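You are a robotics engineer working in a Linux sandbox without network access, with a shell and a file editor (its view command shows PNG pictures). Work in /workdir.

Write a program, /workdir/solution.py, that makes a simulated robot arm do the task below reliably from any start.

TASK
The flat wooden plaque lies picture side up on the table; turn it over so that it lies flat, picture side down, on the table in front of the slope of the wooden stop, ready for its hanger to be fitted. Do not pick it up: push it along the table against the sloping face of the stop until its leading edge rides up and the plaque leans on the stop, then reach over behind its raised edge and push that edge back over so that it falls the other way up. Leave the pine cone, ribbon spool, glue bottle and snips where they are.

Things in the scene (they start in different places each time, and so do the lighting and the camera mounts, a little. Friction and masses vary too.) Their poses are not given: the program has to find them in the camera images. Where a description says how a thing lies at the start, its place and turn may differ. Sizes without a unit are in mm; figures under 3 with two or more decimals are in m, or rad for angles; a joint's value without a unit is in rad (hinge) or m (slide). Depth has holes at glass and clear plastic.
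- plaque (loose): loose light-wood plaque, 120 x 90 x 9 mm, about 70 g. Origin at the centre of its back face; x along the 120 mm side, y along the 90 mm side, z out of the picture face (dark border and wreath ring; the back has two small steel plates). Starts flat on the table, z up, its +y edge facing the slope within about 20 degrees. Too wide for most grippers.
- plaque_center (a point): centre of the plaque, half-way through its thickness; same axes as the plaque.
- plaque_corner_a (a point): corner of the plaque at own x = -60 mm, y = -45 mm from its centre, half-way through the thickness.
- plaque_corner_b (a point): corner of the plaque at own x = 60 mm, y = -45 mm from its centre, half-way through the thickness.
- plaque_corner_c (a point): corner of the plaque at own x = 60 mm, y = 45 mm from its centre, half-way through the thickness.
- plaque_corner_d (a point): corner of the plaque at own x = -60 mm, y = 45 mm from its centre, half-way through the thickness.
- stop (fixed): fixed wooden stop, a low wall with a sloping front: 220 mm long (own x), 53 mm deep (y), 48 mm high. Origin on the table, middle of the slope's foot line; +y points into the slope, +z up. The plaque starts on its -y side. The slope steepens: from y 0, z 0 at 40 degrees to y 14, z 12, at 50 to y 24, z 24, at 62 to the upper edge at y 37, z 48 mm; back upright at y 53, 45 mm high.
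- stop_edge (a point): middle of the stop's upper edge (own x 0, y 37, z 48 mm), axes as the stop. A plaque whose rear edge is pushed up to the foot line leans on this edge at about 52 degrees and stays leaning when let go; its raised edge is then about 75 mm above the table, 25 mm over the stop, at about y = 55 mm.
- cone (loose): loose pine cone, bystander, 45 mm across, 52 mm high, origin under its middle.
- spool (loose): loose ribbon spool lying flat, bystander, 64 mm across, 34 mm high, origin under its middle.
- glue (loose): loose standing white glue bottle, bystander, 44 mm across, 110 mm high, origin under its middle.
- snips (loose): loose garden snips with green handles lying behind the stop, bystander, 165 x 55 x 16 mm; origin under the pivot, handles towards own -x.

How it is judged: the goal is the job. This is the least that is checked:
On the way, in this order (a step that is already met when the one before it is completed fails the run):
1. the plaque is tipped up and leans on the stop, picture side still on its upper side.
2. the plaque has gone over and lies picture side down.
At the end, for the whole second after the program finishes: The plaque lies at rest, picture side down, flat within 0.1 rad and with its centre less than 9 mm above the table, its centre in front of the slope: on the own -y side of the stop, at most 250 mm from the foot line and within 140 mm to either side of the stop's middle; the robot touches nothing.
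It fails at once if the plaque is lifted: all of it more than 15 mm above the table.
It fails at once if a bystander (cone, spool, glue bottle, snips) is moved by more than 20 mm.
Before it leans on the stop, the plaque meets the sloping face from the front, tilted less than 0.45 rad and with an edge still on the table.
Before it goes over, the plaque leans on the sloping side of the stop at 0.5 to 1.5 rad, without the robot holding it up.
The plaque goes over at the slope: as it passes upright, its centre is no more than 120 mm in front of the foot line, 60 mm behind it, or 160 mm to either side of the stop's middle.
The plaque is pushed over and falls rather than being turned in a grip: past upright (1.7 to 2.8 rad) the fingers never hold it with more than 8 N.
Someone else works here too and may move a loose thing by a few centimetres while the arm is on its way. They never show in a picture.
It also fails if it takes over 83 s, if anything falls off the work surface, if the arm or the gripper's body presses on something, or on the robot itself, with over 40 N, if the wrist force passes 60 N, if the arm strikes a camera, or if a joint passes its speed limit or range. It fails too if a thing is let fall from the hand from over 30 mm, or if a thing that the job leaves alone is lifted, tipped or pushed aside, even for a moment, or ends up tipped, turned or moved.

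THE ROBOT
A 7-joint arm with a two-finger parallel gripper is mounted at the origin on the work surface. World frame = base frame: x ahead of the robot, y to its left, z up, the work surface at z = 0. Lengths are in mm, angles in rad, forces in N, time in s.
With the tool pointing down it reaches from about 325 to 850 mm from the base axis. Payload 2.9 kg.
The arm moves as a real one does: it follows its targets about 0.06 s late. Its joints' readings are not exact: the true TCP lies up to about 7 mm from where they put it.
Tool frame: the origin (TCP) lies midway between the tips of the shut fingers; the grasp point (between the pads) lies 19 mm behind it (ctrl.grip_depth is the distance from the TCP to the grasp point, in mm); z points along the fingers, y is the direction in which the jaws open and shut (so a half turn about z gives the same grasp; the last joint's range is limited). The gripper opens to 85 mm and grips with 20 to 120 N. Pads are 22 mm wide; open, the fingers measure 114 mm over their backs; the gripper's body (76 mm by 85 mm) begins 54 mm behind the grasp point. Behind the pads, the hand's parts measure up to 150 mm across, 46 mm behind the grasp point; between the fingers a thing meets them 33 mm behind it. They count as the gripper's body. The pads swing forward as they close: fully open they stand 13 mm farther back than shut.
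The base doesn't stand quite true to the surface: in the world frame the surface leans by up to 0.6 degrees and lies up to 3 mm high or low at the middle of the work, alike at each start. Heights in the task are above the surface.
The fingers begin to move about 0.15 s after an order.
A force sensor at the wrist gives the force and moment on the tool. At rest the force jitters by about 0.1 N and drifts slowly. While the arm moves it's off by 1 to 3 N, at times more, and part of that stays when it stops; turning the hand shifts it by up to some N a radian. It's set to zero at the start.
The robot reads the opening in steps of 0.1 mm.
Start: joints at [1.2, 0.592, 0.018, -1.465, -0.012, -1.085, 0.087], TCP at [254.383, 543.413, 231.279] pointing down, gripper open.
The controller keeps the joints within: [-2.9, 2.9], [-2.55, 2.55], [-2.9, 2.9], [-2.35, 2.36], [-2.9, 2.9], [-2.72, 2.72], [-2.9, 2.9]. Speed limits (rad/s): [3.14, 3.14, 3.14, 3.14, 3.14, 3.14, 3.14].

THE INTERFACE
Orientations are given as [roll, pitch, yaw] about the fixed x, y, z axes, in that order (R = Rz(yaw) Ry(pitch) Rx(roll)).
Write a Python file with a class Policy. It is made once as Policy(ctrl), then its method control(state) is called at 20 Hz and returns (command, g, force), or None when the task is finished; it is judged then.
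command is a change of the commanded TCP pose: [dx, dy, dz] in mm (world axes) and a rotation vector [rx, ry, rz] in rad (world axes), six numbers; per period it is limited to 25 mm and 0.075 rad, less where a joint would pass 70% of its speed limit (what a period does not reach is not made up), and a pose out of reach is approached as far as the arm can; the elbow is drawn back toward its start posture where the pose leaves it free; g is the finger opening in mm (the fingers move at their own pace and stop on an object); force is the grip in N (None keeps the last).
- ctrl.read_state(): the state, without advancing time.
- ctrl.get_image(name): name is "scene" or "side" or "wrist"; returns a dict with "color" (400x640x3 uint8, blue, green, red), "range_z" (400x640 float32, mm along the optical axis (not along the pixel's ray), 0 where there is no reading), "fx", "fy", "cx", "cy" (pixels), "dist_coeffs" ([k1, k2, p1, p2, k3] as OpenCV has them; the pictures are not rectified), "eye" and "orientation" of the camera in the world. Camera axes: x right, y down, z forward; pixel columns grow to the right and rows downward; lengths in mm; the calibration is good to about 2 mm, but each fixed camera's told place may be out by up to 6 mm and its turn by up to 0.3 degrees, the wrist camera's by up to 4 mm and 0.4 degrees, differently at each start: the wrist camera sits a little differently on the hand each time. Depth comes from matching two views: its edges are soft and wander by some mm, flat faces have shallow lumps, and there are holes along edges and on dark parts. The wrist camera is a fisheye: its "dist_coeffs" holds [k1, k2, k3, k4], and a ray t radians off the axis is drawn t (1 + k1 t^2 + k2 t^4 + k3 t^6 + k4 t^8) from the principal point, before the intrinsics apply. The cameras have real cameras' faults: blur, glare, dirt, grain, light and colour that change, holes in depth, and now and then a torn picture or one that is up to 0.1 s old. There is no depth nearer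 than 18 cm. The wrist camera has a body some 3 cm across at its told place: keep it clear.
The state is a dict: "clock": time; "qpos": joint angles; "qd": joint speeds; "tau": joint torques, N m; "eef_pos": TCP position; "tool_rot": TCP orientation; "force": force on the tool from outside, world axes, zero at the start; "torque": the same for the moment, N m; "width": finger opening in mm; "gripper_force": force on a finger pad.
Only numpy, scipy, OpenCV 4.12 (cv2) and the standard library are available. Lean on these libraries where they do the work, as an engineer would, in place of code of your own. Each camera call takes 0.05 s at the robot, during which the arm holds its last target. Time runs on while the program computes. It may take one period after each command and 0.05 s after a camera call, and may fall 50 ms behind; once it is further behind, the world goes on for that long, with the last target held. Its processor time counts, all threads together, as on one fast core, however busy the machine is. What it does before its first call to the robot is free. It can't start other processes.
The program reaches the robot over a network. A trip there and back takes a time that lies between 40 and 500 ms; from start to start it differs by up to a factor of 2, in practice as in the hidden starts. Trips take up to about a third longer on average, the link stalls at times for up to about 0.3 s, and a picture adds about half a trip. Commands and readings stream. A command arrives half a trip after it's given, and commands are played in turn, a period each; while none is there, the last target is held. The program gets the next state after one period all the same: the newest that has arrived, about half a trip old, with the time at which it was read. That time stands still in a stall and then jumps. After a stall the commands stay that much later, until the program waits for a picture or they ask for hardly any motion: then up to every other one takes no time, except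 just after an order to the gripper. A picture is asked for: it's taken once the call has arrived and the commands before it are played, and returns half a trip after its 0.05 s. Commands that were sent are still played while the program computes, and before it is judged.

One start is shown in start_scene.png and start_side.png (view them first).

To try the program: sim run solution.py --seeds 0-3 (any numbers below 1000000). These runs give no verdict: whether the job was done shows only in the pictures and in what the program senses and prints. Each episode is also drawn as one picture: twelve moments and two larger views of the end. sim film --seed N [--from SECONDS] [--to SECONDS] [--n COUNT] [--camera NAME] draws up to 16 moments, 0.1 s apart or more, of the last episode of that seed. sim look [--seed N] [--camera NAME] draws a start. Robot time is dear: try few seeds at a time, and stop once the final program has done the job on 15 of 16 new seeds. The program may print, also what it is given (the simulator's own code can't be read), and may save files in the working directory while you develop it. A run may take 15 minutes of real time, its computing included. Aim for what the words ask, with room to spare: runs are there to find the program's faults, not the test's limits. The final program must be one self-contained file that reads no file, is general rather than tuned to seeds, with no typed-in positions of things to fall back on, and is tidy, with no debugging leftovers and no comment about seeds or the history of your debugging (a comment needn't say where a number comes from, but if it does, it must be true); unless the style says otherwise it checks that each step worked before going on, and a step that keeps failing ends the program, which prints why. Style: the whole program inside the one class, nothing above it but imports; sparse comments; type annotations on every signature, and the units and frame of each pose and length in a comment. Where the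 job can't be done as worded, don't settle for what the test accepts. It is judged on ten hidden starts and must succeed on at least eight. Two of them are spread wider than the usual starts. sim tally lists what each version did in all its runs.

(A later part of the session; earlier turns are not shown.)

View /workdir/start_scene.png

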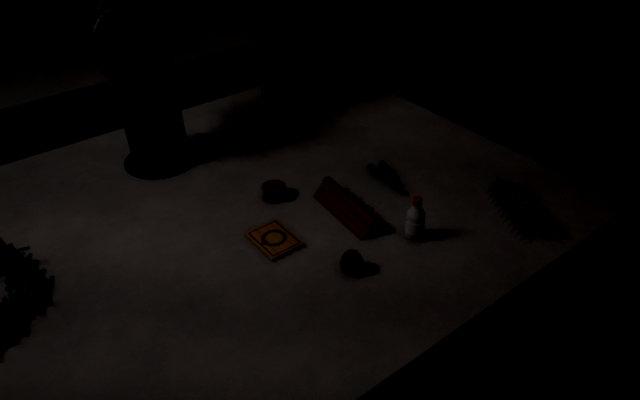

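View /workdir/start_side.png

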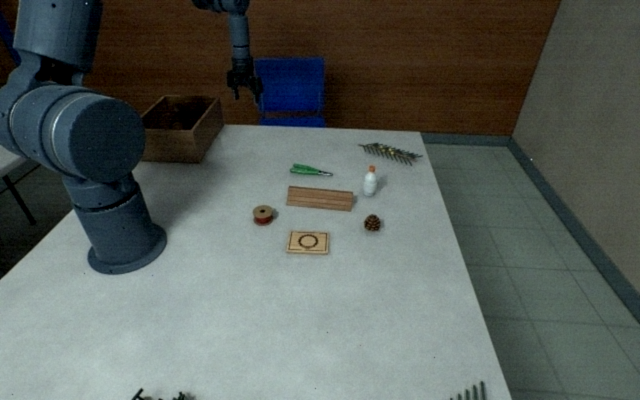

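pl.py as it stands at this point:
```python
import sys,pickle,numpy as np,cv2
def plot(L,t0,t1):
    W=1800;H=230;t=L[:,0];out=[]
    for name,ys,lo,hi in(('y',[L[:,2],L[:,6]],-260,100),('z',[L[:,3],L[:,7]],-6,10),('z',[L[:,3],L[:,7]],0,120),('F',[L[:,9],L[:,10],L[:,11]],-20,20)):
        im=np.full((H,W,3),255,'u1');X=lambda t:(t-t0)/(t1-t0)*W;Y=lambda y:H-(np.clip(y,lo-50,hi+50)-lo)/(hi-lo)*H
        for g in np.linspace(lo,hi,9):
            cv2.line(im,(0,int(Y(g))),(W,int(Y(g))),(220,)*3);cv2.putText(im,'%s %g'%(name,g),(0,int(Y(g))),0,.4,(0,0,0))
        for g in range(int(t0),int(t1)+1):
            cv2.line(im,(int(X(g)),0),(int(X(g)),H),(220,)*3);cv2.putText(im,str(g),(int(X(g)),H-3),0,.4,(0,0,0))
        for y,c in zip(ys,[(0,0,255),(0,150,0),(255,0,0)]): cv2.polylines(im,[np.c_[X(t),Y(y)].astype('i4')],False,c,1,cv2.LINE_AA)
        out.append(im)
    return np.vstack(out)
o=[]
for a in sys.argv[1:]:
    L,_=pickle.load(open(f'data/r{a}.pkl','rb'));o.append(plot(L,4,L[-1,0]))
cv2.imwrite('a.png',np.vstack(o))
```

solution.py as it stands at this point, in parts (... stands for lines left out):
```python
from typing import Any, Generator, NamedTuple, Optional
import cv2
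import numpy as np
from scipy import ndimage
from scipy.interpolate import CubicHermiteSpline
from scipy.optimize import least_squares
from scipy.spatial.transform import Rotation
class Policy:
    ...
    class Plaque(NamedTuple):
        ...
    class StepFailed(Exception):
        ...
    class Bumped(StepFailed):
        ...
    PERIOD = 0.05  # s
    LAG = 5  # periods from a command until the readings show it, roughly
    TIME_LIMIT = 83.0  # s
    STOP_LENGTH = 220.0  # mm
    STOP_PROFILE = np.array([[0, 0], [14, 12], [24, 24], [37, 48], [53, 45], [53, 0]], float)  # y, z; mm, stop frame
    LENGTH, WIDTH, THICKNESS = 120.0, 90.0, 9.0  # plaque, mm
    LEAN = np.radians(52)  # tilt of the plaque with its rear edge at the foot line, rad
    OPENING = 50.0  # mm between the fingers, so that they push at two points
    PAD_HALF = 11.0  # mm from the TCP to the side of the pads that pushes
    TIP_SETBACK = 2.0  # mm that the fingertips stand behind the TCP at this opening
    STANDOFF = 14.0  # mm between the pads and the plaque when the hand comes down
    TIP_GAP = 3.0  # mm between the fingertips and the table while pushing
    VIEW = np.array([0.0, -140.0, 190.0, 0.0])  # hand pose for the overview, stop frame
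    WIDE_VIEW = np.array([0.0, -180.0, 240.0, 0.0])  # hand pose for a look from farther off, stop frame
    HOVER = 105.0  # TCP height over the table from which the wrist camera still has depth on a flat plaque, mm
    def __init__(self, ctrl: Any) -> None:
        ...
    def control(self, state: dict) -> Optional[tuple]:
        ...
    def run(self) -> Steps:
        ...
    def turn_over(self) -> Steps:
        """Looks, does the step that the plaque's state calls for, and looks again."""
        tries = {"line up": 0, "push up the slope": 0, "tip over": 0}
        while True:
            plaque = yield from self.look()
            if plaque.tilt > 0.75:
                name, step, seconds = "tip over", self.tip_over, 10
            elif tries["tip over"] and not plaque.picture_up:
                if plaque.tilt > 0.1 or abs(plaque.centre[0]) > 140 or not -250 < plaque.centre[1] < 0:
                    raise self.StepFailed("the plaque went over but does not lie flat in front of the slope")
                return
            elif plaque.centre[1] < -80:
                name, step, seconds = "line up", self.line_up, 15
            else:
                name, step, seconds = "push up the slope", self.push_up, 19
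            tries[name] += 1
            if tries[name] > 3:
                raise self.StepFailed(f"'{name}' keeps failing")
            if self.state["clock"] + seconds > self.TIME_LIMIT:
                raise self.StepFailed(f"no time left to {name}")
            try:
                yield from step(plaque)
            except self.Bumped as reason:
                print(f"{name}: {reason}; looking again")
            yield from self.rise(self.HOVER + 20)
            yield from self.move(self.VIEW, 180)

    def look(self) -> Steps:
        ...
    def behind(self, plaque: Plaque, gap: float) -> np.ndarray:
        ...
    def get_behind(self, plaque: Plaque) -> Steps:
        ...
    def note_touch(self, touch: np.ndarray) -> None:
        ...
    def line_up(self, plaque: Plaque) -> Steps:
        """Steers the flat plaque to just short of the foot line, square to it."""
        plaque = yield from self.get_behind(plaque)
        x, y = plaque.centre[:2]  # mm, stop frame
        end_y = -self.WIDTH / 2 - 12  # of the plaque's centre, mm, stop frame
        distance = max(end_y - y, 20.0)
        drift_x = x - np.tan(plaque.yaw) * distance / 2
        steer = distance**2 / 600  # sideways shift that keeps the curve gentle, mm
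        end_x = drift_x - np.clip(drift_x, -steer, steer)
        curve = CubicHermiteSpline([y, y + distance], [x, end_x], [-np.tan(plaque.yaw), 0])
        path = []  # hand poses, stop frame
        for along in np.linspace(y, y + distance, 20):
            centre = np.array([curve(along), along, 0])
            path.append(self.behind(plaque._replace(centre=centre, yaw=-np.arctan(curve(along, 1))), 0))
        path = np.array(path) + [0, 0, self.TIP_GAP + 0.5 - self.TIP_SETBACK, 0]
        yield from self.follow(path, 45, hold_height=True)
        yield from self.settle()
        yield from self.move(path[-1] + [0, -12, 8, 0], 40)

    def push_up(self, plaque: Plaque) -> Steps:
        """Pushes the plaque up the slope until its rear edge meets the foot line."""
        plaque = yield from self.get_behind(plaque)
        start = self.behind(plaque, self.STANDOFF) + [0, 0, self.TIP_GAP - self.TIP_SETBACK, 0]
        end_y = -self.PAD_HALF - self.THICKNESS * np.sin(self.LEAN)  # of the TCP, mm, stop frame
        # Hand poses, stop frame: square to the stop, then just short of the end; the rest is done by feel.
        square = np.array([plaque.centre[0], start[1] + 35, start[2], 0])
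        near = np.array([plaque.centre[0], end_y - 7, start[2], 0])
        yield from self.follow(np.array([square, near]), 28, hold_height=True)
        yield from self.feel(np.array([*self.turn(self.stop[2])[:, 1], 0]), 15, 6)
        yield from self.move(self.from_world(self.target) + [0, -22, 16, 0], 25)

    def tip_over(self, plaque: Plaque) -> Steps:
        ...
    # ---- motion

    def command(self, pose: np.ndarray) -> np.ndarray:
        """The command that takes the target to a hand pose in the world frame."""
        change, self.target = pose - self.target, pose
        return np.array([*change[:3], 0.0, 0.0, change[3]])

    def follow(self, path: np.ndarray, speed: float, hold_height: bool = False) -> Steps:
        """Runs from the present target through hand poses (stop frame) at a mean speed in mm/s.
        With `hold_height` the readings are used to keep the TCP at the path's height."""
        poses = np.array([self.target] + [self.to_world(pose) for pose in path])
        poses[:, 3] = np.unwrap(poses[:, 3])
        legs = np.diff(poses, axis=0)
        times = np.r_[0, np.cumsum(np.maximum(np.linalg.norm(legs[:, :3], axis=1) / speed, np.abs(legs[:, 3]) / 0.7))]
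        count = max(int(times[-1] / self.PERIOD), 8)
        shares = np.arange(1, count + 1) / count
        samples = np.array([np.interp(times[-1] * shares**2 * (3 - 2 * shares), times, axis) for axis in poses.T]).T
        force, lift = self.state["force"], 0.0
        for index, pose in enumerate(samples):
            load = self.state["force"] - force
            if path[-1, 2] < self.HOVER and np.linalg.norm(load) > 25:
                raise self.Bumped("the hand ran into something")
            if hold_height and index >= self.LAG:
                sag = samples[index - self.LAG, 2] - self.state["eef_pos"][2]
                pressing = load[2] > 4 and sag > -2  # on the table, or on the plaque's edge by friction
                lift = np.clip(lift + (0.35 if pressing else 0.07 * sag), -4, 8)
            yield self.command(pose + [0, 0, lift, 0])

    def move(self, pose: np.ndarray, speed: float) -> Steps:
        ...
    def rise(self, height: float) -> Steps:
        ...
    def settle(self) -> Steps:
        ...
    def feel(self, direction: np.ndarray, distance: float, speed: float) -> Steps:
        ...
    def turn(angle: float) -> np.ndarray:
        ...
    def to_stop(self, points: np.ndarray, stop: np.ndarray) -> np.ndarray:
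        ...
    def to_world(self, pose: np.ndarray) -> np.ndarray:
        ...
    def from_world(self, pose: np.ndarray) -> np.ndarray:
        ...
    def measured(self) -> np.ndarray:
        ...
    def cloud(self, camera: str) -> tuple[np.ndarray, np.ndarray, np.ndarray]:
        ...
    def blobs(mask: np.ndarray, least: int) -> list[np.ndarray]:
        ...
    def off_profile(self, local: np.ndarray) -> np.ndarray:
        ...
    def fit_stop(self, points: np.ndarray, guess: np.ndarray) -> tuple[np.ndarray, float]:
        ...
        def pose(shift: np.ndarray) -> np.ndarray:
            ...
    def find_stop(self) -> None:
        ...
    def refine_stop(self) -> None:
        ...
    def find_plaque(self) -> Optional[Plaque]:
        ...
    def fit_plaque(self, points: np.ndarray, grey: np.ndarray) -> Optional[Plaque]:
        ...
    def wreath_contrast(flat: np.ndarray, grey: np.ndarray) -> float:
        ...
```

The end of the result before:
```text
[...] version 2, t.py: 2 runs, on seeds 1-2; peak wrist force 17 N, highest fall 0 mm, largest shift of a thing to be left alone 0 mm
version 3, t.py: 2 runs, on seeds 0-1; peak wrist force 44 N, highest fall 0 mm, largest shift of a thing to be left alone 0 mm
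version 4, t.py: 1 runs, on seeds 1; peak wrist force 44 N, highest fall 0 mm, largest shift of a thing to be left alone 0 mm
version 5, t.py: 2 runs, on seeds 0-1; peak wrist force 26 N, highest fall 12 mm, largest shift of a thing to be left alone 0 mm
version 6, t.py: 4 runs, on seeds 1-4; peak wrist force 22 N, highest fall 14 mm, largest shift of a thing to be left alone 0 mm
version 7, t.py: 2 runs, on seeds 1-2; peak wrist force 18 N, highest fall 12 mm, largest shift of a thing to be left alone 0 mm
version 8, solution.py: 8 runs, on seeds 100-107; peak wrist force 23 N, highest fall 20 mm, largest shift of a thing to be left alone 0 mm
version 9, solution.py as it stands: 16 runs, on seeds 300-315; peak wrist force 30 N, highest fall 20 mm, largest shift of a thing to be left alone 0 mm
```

```bash
cd /workdir; cat solution.py dbg.py > t.py; sim run t.py --seeds 303,309 | grep -v " stop \["; python3 pl.py 9 10
```

View /workdir/a.png

```text
seed 303: ran (43.13 s)
  peaks (forces smoothed over 0.04 s; joint_speed as a share of its limit): {'wrist_N': 30.18, 'joint_speed': 0.33}
  printed:
    3.4 plaque [  15.9 -169.6    9.1] yaw 11.4 tilt 0.1 True 0.52
    9.0 feel True [  30.2 -238.5   -0.9    0.2]
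    10.1 plaque [  15.  -168.7    9.1] yaw 11.5 tilt 0.0 True 0.49
    10.1 touch [  30.2  -238.46    3.53] [0.     3.5279]
    12.4 feel False [  29.1 -237.8    4.2    0.2]
    line up: the hand ran into something; looking again
    16.5 plaque [ -0.7 -66.2   9.1] yaw 0.2 tilt 0.1 True 0.52
    22.1 feel True [  -0.1 -137.5   -3.     0. ]
    23.2 plaque [ -1.1 -67.2   9.1] yaw 0.5 tilt 0.0 True 0.48
    23.2 touch [  -0.11 -137.53    2.54] [-0.0093  1.2642]
    25.6 feel False [   0.  -137.5    4.2    0. ]
    31.3 feel True [ -0.4 -16.9   1.4  -0. ]
    34.0 plaque [-0.6 20.4 41.3] yaw 0.1 tilt 51.8 True 0.45
    41.6 plaque [ -0.7 -54.5   9. ] yaw -0.2 tilt 0.1 False 0.96
    done: the plaque lies picture side down in front of the stop
    log 9
seed 309: ran (57.21 s)
  peaks (forces smoothed over 0.04 s; joint_speed as a share of its limit): {'wrist_N': 23.0, 'joint_speed': 0.34}
  printed:
    4.2 plaque [ -12.4 -138.3    9.1] yaw -6.9 tilt 0.1 True 0.49
    9.7 feel True [ -21.2 -208.1   -0.7   -0.1]
    10.7 plaque [ -12.6 -136.3    9.1] yaw -6.8 tilt 0.1 True 0.43
    10.7 touch [ -21.23 -208.14    5.13] [0.     5.1277]
    13.1 feel False [ -20.8 -206.     4.7   -0.1]
    17.4 plaque [  1.  -58.8   9.1] yaw -0.3 tilt 0.0 True 0.47
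    23.2 feel True [   0.9 -129.4   -2.8   -0. ]
    24.3 plaque [  1.1 -57.2   9.1] yaw -1.0 tilt 0.1 True 0.46
    24.3 touch [   0.91 -129.43    4.31] [-0.0094  3.0948]
    26.7 feel False [  -0.7 -127.3    4.3   -0. ]
    push up the slope: the hand ran into something; looking again
    30.8 plaque [ 1.1 -9.3 29.3] yaw 0.0 tilt 28.0 True 0.45
    36.8 feel True [  1.3 -74.9  -2.   -0. ]
    38.1 plaque [ 1.4 -8.7 29.2] yaw 0.1 tilt 28.0 True 0.42
    38.1 touch [  1.27 -74.91   3.79] [-0.0097  3.0643]
    41.0 feel False [  1.7 -73.9   5.7   0. ]
    45.0 feel True [  1.3 -13.7   3.   -0. ]
    47.8 plaque [ 1.3 21.  41.2] yaw -0.2 tilt 51.5 True 0.45
    55.6 plaque [  1.1 -53.2   9. ] yaw 0.9 tilt 0.1 False 0.97
    done: the plaque lies picture side down in front of the stop
    log 10
seed 303 drawn, picture: /workdir/pics/film_75_303.png
seed 309 drawn, picture: /workdir/pics/film_75_309.png
2 run
```

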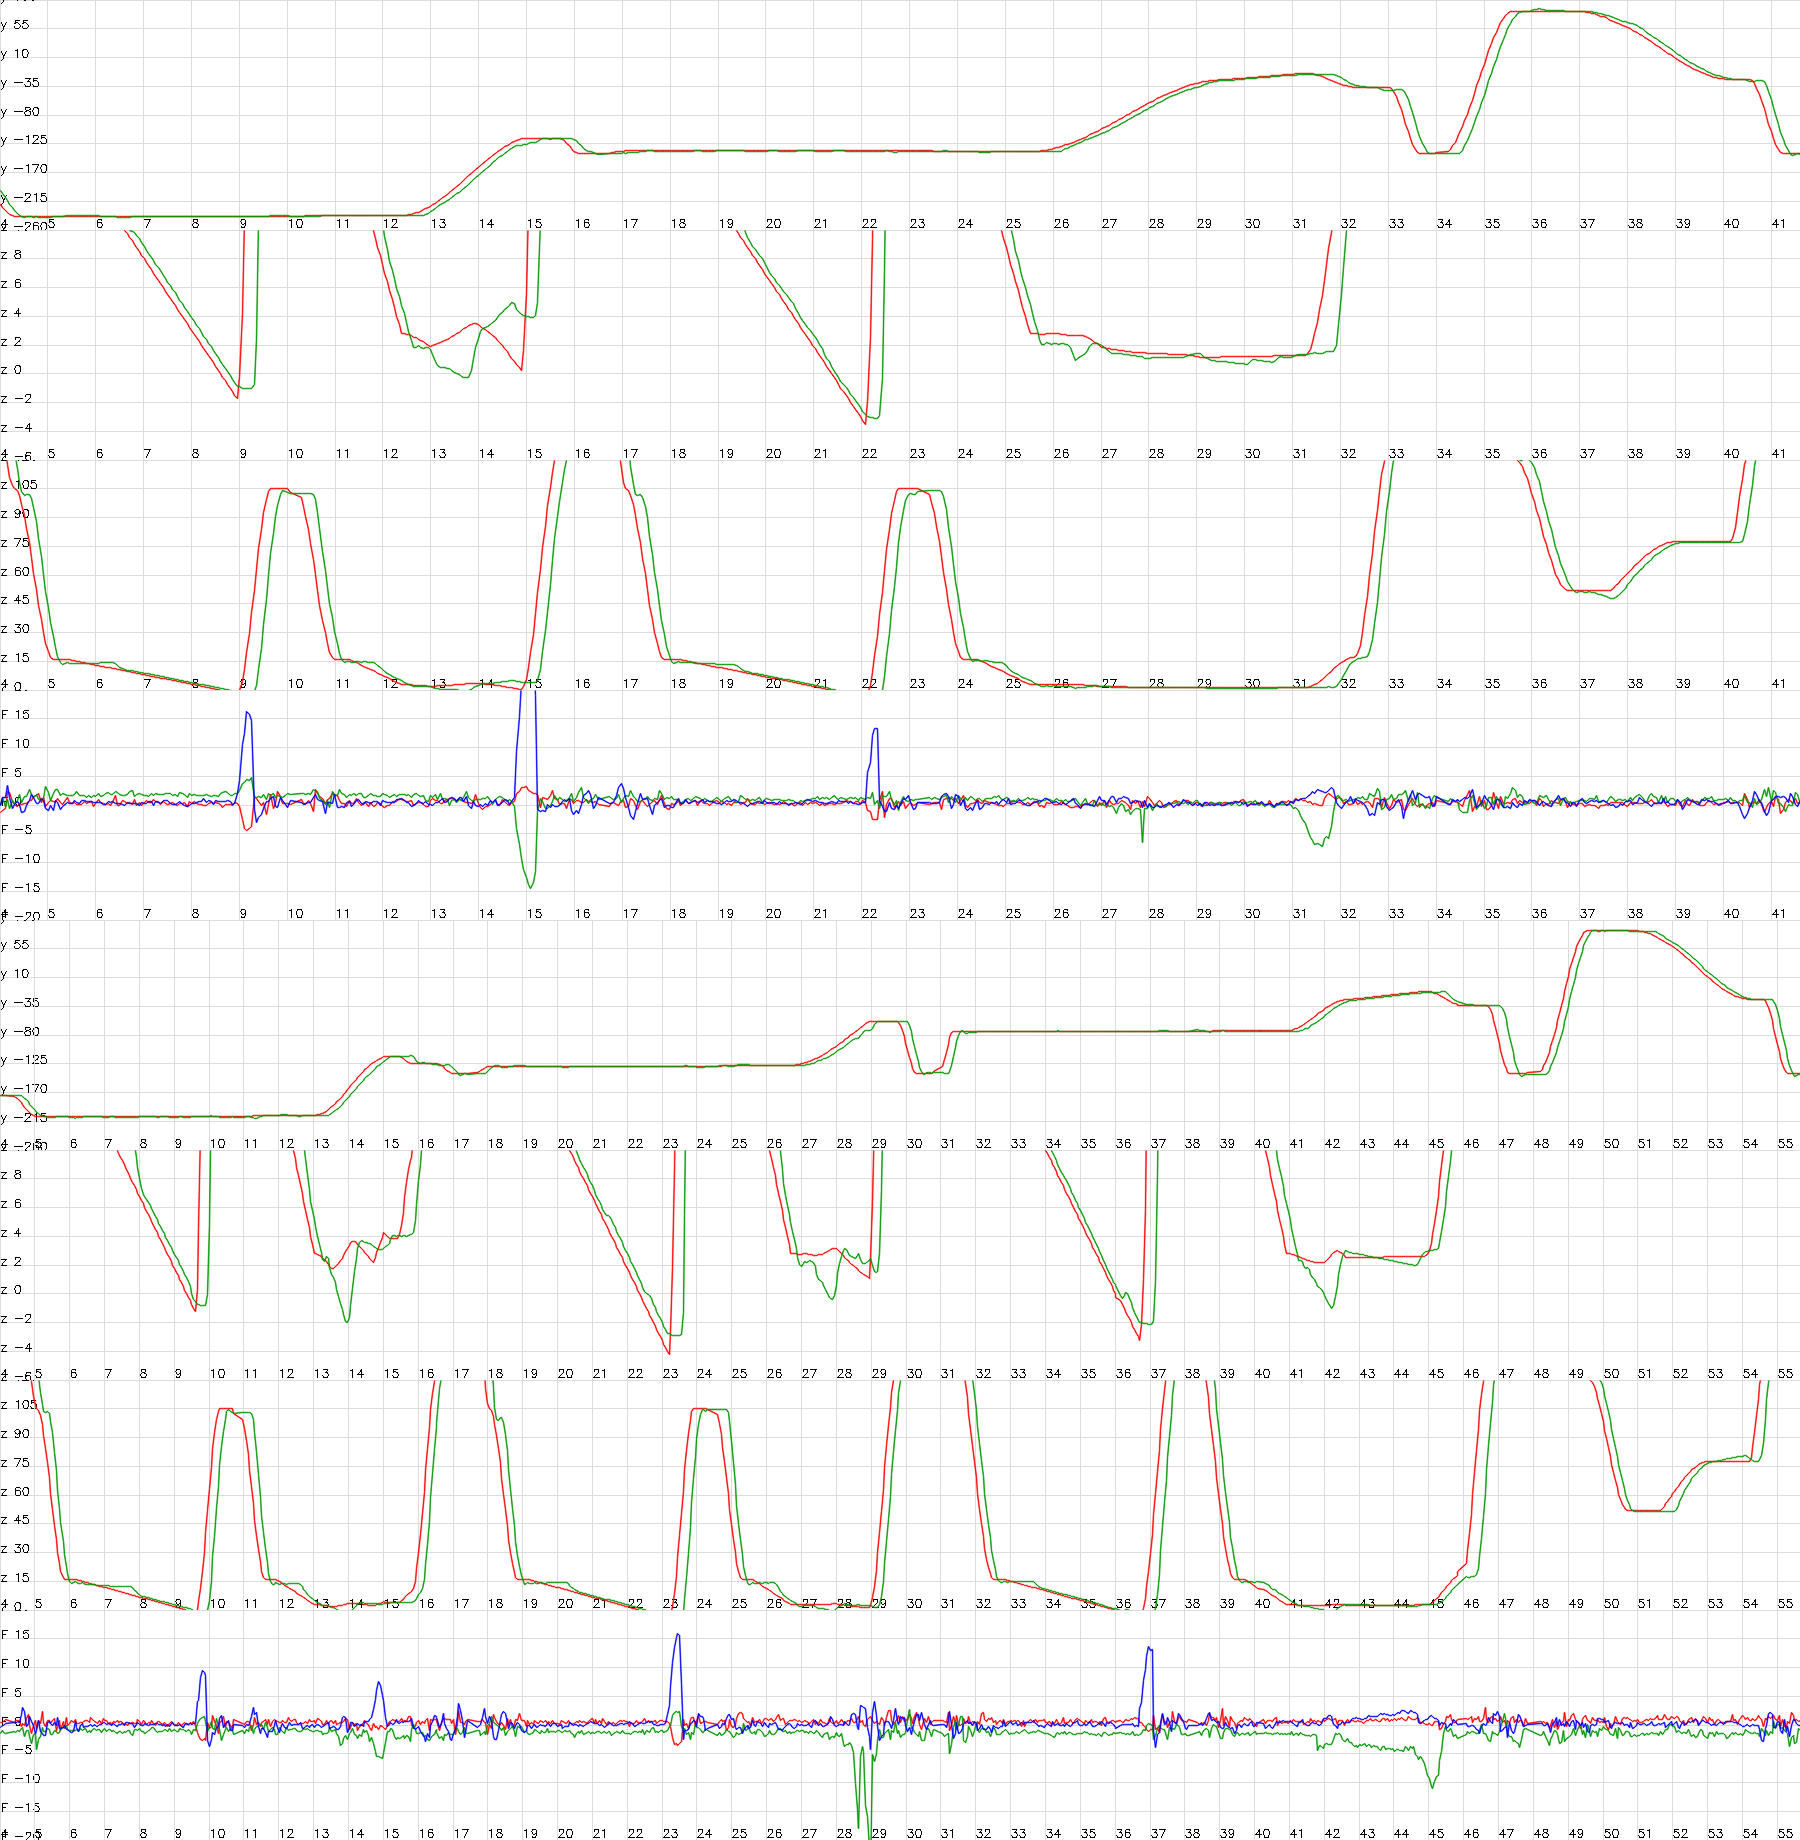

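```bash
cd /workdir; cp solution.py v9.py; python3 - <<'E'
s=open('solution.py').read()
def rep(a,b):
    global s
    assert s.count(a)==1,a
    s=s.replace(a,b)
a=s.index("    def follow(");b=s.index("    def move(")
s=s[:a]+'''    def sample(self, path: np.ndarray, speed: float) -> np.ndarray:
        """One hand pose per period (world frame), easing from the present target through hand poses
        (stop frame) at a mean speed in mm/s."""
        poses = np.array([self.target] + [self.to_world(pose) for pose in path])
        poses[:, 3] = np.unwrap(poses[:, 3])
        legs = np.diff(poses, axis=0)
        times = np.r_[0, np.cumsum(np.maximum(np.linalg.norm(legs[:, :3], axis=1) / speed, np.abs(legs[:, 3]) / 0.7))]
        shares = np.linspace(0, 1, max(int(times[-1] / self.PERIOD), 8) + 1)[1:]
        return np.array([np.interp(times[-1] * shares**2 * (3 - 2 * shares), times, axis) for axis in poses.T]).T

    def follow(self, path: np.ndarray, speed: float) -> Steps:
        """Runs through hand poses (stop frame) at a mean speed in mm/s; low moves are guarded by force."""
        force = self.state["force"]
        for pose in self.sample(path, speed):
            if path[-1, 2] < self.HOVER and np.linalg.norm(self.state["force"] - force) > 20:
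                raise self.Bumped("the hand ran into something")
            yield self.command(pose)

    def push(self, path: np.ndarray, speed: float) -> Steps:
        """Like `follow`, just above the table: holds the height by the readings and slows against resistance."""
        poses = self.sample(path, speed)
        force, lift, progress, heights = self.state["force"], 0.0, 0.0, []
        while progress < len(poses):
            index, load = int(progress), self.state["force"] - force
            if np.linalg.norm(load) > 35:
                for pose in poses[index::-2][:10]:  # back off, or rising would drag the plaque up
                    yield self.command(pose + [0, 0, lift, 0])
                raise self.Bumped("the plaque is stuck")
            heights.append(poses[index, 2])
            if len(heights) > self.LAG:
                sag = heights[-1 - self.LAG] - self.state["eef_pos"][2]
                if load[2] < 4:
                    lift += 0.04 * sag
                elif sag > -2:  # pressing on the table or, by friction, on the plaque's edge
                    lift += 0.3
                lift = np.clip(lift, -3, 6)
            yield self.command(poses[index] + [0, 0, lift, 0])
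            progress += 1 if np.linalg.norm(load[:2]) < 8 else 0.25

'''+s[b:]
rep("self.follow(path, 45, hold_height=True)","self.push(path, 32)")
rep("self.follow(np.array([square, near]), 28, hold_height=True)","self.push(np.array([square, near]), 20)")
rep("self.TIP_GAP + 0.5 - self.TIP_SETBACK","self.TIP_GAP - self.TIP_SETBACK")
rep("self.line_up, 15","self.line_up, 16");rep("self.push_up, 19","self.push_up, 21")
open('solution.py','w').write(s)
E
cat solution.py dbg.py > t.py; sim run t.py --seeds 302,303,309,310 | grep -v " stop \[\|touch\|drawn"; python3 pl.py 11 12; cp a.png b.png; python3 pl.py 13 14
```

View /workdir/a.png

View /workdir/b.png

```text
seed 302: ran (50.38 s)
  peaks (forces smoothed over 0.04 s; joint_speed as a share of its limit): {'wrist_N': 16.81, 'joint_speed': 0.33}
  printed:
    4.6 plaque [ -14.4 -162.4    9.1] yaw 7.5 tilt 0.1 True 0.59
    10.3 feel True [  -5.9 -232.5    0.     0.1]
    11.4 plaque [ -13.8 -160.7    9.1] yaw 7.2 tilt 0.0 True 0.55
    13.9 feel False [  -5.9 -230.8    5.5    0.1]
    20.0 plaque [ -0.5 -64.2   9.2] yaw -0.4 tilt 0.1 True 0.56
    26.3 feel True [  -1.4 -134.7   -2.9   -0. ]
    27.4 plaque [  0.  -62.1   9.2] yaw -0.2 tilt 0.1 True 0.55
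    29.9 feel False [  -1.2 -132.8    5.7   -0. ]
    37.8 feel False [ -0.8 -13.3   1.2  -0. ]
    40.6 plaque [-0.8 20.8 41.6] yaw 0.2 tilt 51.6 True 0.5
    48.7 plaque [ -0.7 -55.7   9. ] yaw -0.2 tilt 0.1 False 0.99
    done: the plaque lies picture side down in front of the stop
    log 14
seed 303: ran (47.24 s)
  peaks (forces smoothed over 0.04 s; joint_speed as a share of its limit): {'wrist_N': 18.79, 'joint_speed': 0.33}
  printed:
    3.4 plaque [  15.9 -169.6    9.1] yaw 11.4 tilt 0.1 True 0.52
    9.0 feel True [  30.2 -238.5   -0.9    0.2]
    10.1 plaque [  15.  -168.7    9.1] yaw 11.5 tilt 0.0 True 0.49
    12.4 feel False [  29.1 -237.8    4.2    0.2]
    19.4 plaque [  0.4 -60.5   9.1] yaw -0.2 tilt 0.2 True 0.51
    25.1 feel True [   1.  -131.1   -3.1   -0. ]
    26.2 plaque [ -0.4 -59.4   9.1] yaw -0.1 tilt 0.0 True 0.5
    28.6 feel False [  -0.1 -129.3    4.2   -0. ]
    35.4 feel True [  0.2 -17.3   1.   -0. ]
    38.1 plaque [-1.3 20.6 41.4] yaw -0.0 tilt 51.9 True 0.49
    45.7 plaque [  0.6 -54.3   9. ] yaw -1.4 tilt 0.1 False 0.97
    done: the plaque lies picture side down in front of the stop
    log 13
seed 309: ran (47.22 s)
  peaks (forces smoothed over 0.04 s; joint_speed as a share of its limit): {'wrist_N': 19.15, 'joint_speed': 0.34}
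  printed:
    4.2 plaque [ -12.4 -138.3    9.1] yaw -6.9 tilt 0.1 True 0.49
    9.7 feel True [ -21.2 -208.1   -0.7   -0.1]
    10.7 plaque [ -12.6 -136.3    9.1] yaw -6.8 tilt 0.1 True 0.43
    13.1 feel False [ -20.8 -206.     4.7   -0.1]
    18.2 plaque [  0.5 -57.7   9.1] yaw 0.1 tilt 0.0 True 0.47
    24.1 feel True [   0.9 -128.1   -2.8    0. ]
    25.1 plaque [  0.1 -57.    9.1] yaw 0.1 tilt 0.1 True 0.45
    27.6 feel False [  -0.5 -128.     4.4    0. ]
    35.0 feel True [  0.1 -15.4   1.3  -0. ]
    37.8 plaque [ 2.4 21.2 41.4] yaw -0.1 tilt 51.7 True 0.44
    45.7 plaque [  2.6 -54.6   9. ] yaw 0.0 tilt 0.0 False 0.95
    done: the plaque lies picture side down in front of the stop
    log 11
seed 310: ran (47.46 s)
  peaks (forces smoothed over 0.04 s; joint_speed as a share of its limit): {'wrist_N': 12.84, 'joint_speed': 0.35}
  printed:
    3.5 plaque [ -13.3 -159.7    9. ] yaw 6.5 tilt 0.2 True 0.57
    9.7 feel True [  -5.1 -229.3   -3.9    0.1]
    10.7 plaque [ -14.1 -159.4    9. ] yaw 6.2 tilt 0.1 True 0.52
    13.2 feel False [  -6.4 -228.5    4.1    0.1]
    19.1 plaque [ -3.  -56.8   9. ] yaw 1.0 tilt 0.1 True 0.55
    24.7 feel True [  -1.3 -126.8   -2.9    0. ]
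    25.8 plaque [ -3.1 -57.3   9. ] yaw -0.1 tilt 0.1 True 0.52
    28.1 feel False [  -2.9 -127.4    4.4   -0. ]
    35.3 feel True [ -2.4 -15.2   1.    0. ]
    38.1 plaque [-4.9 20.3 40.7] yaw -0.2 tilt 50.8 True 0.54
    45.9 plaque [ -6.1 -54.3   8.9] yaw 1.2 tilt 0.1 False 0.98
    done: the plaque lies picture side down in front of the stop
    log 12
4 run
```

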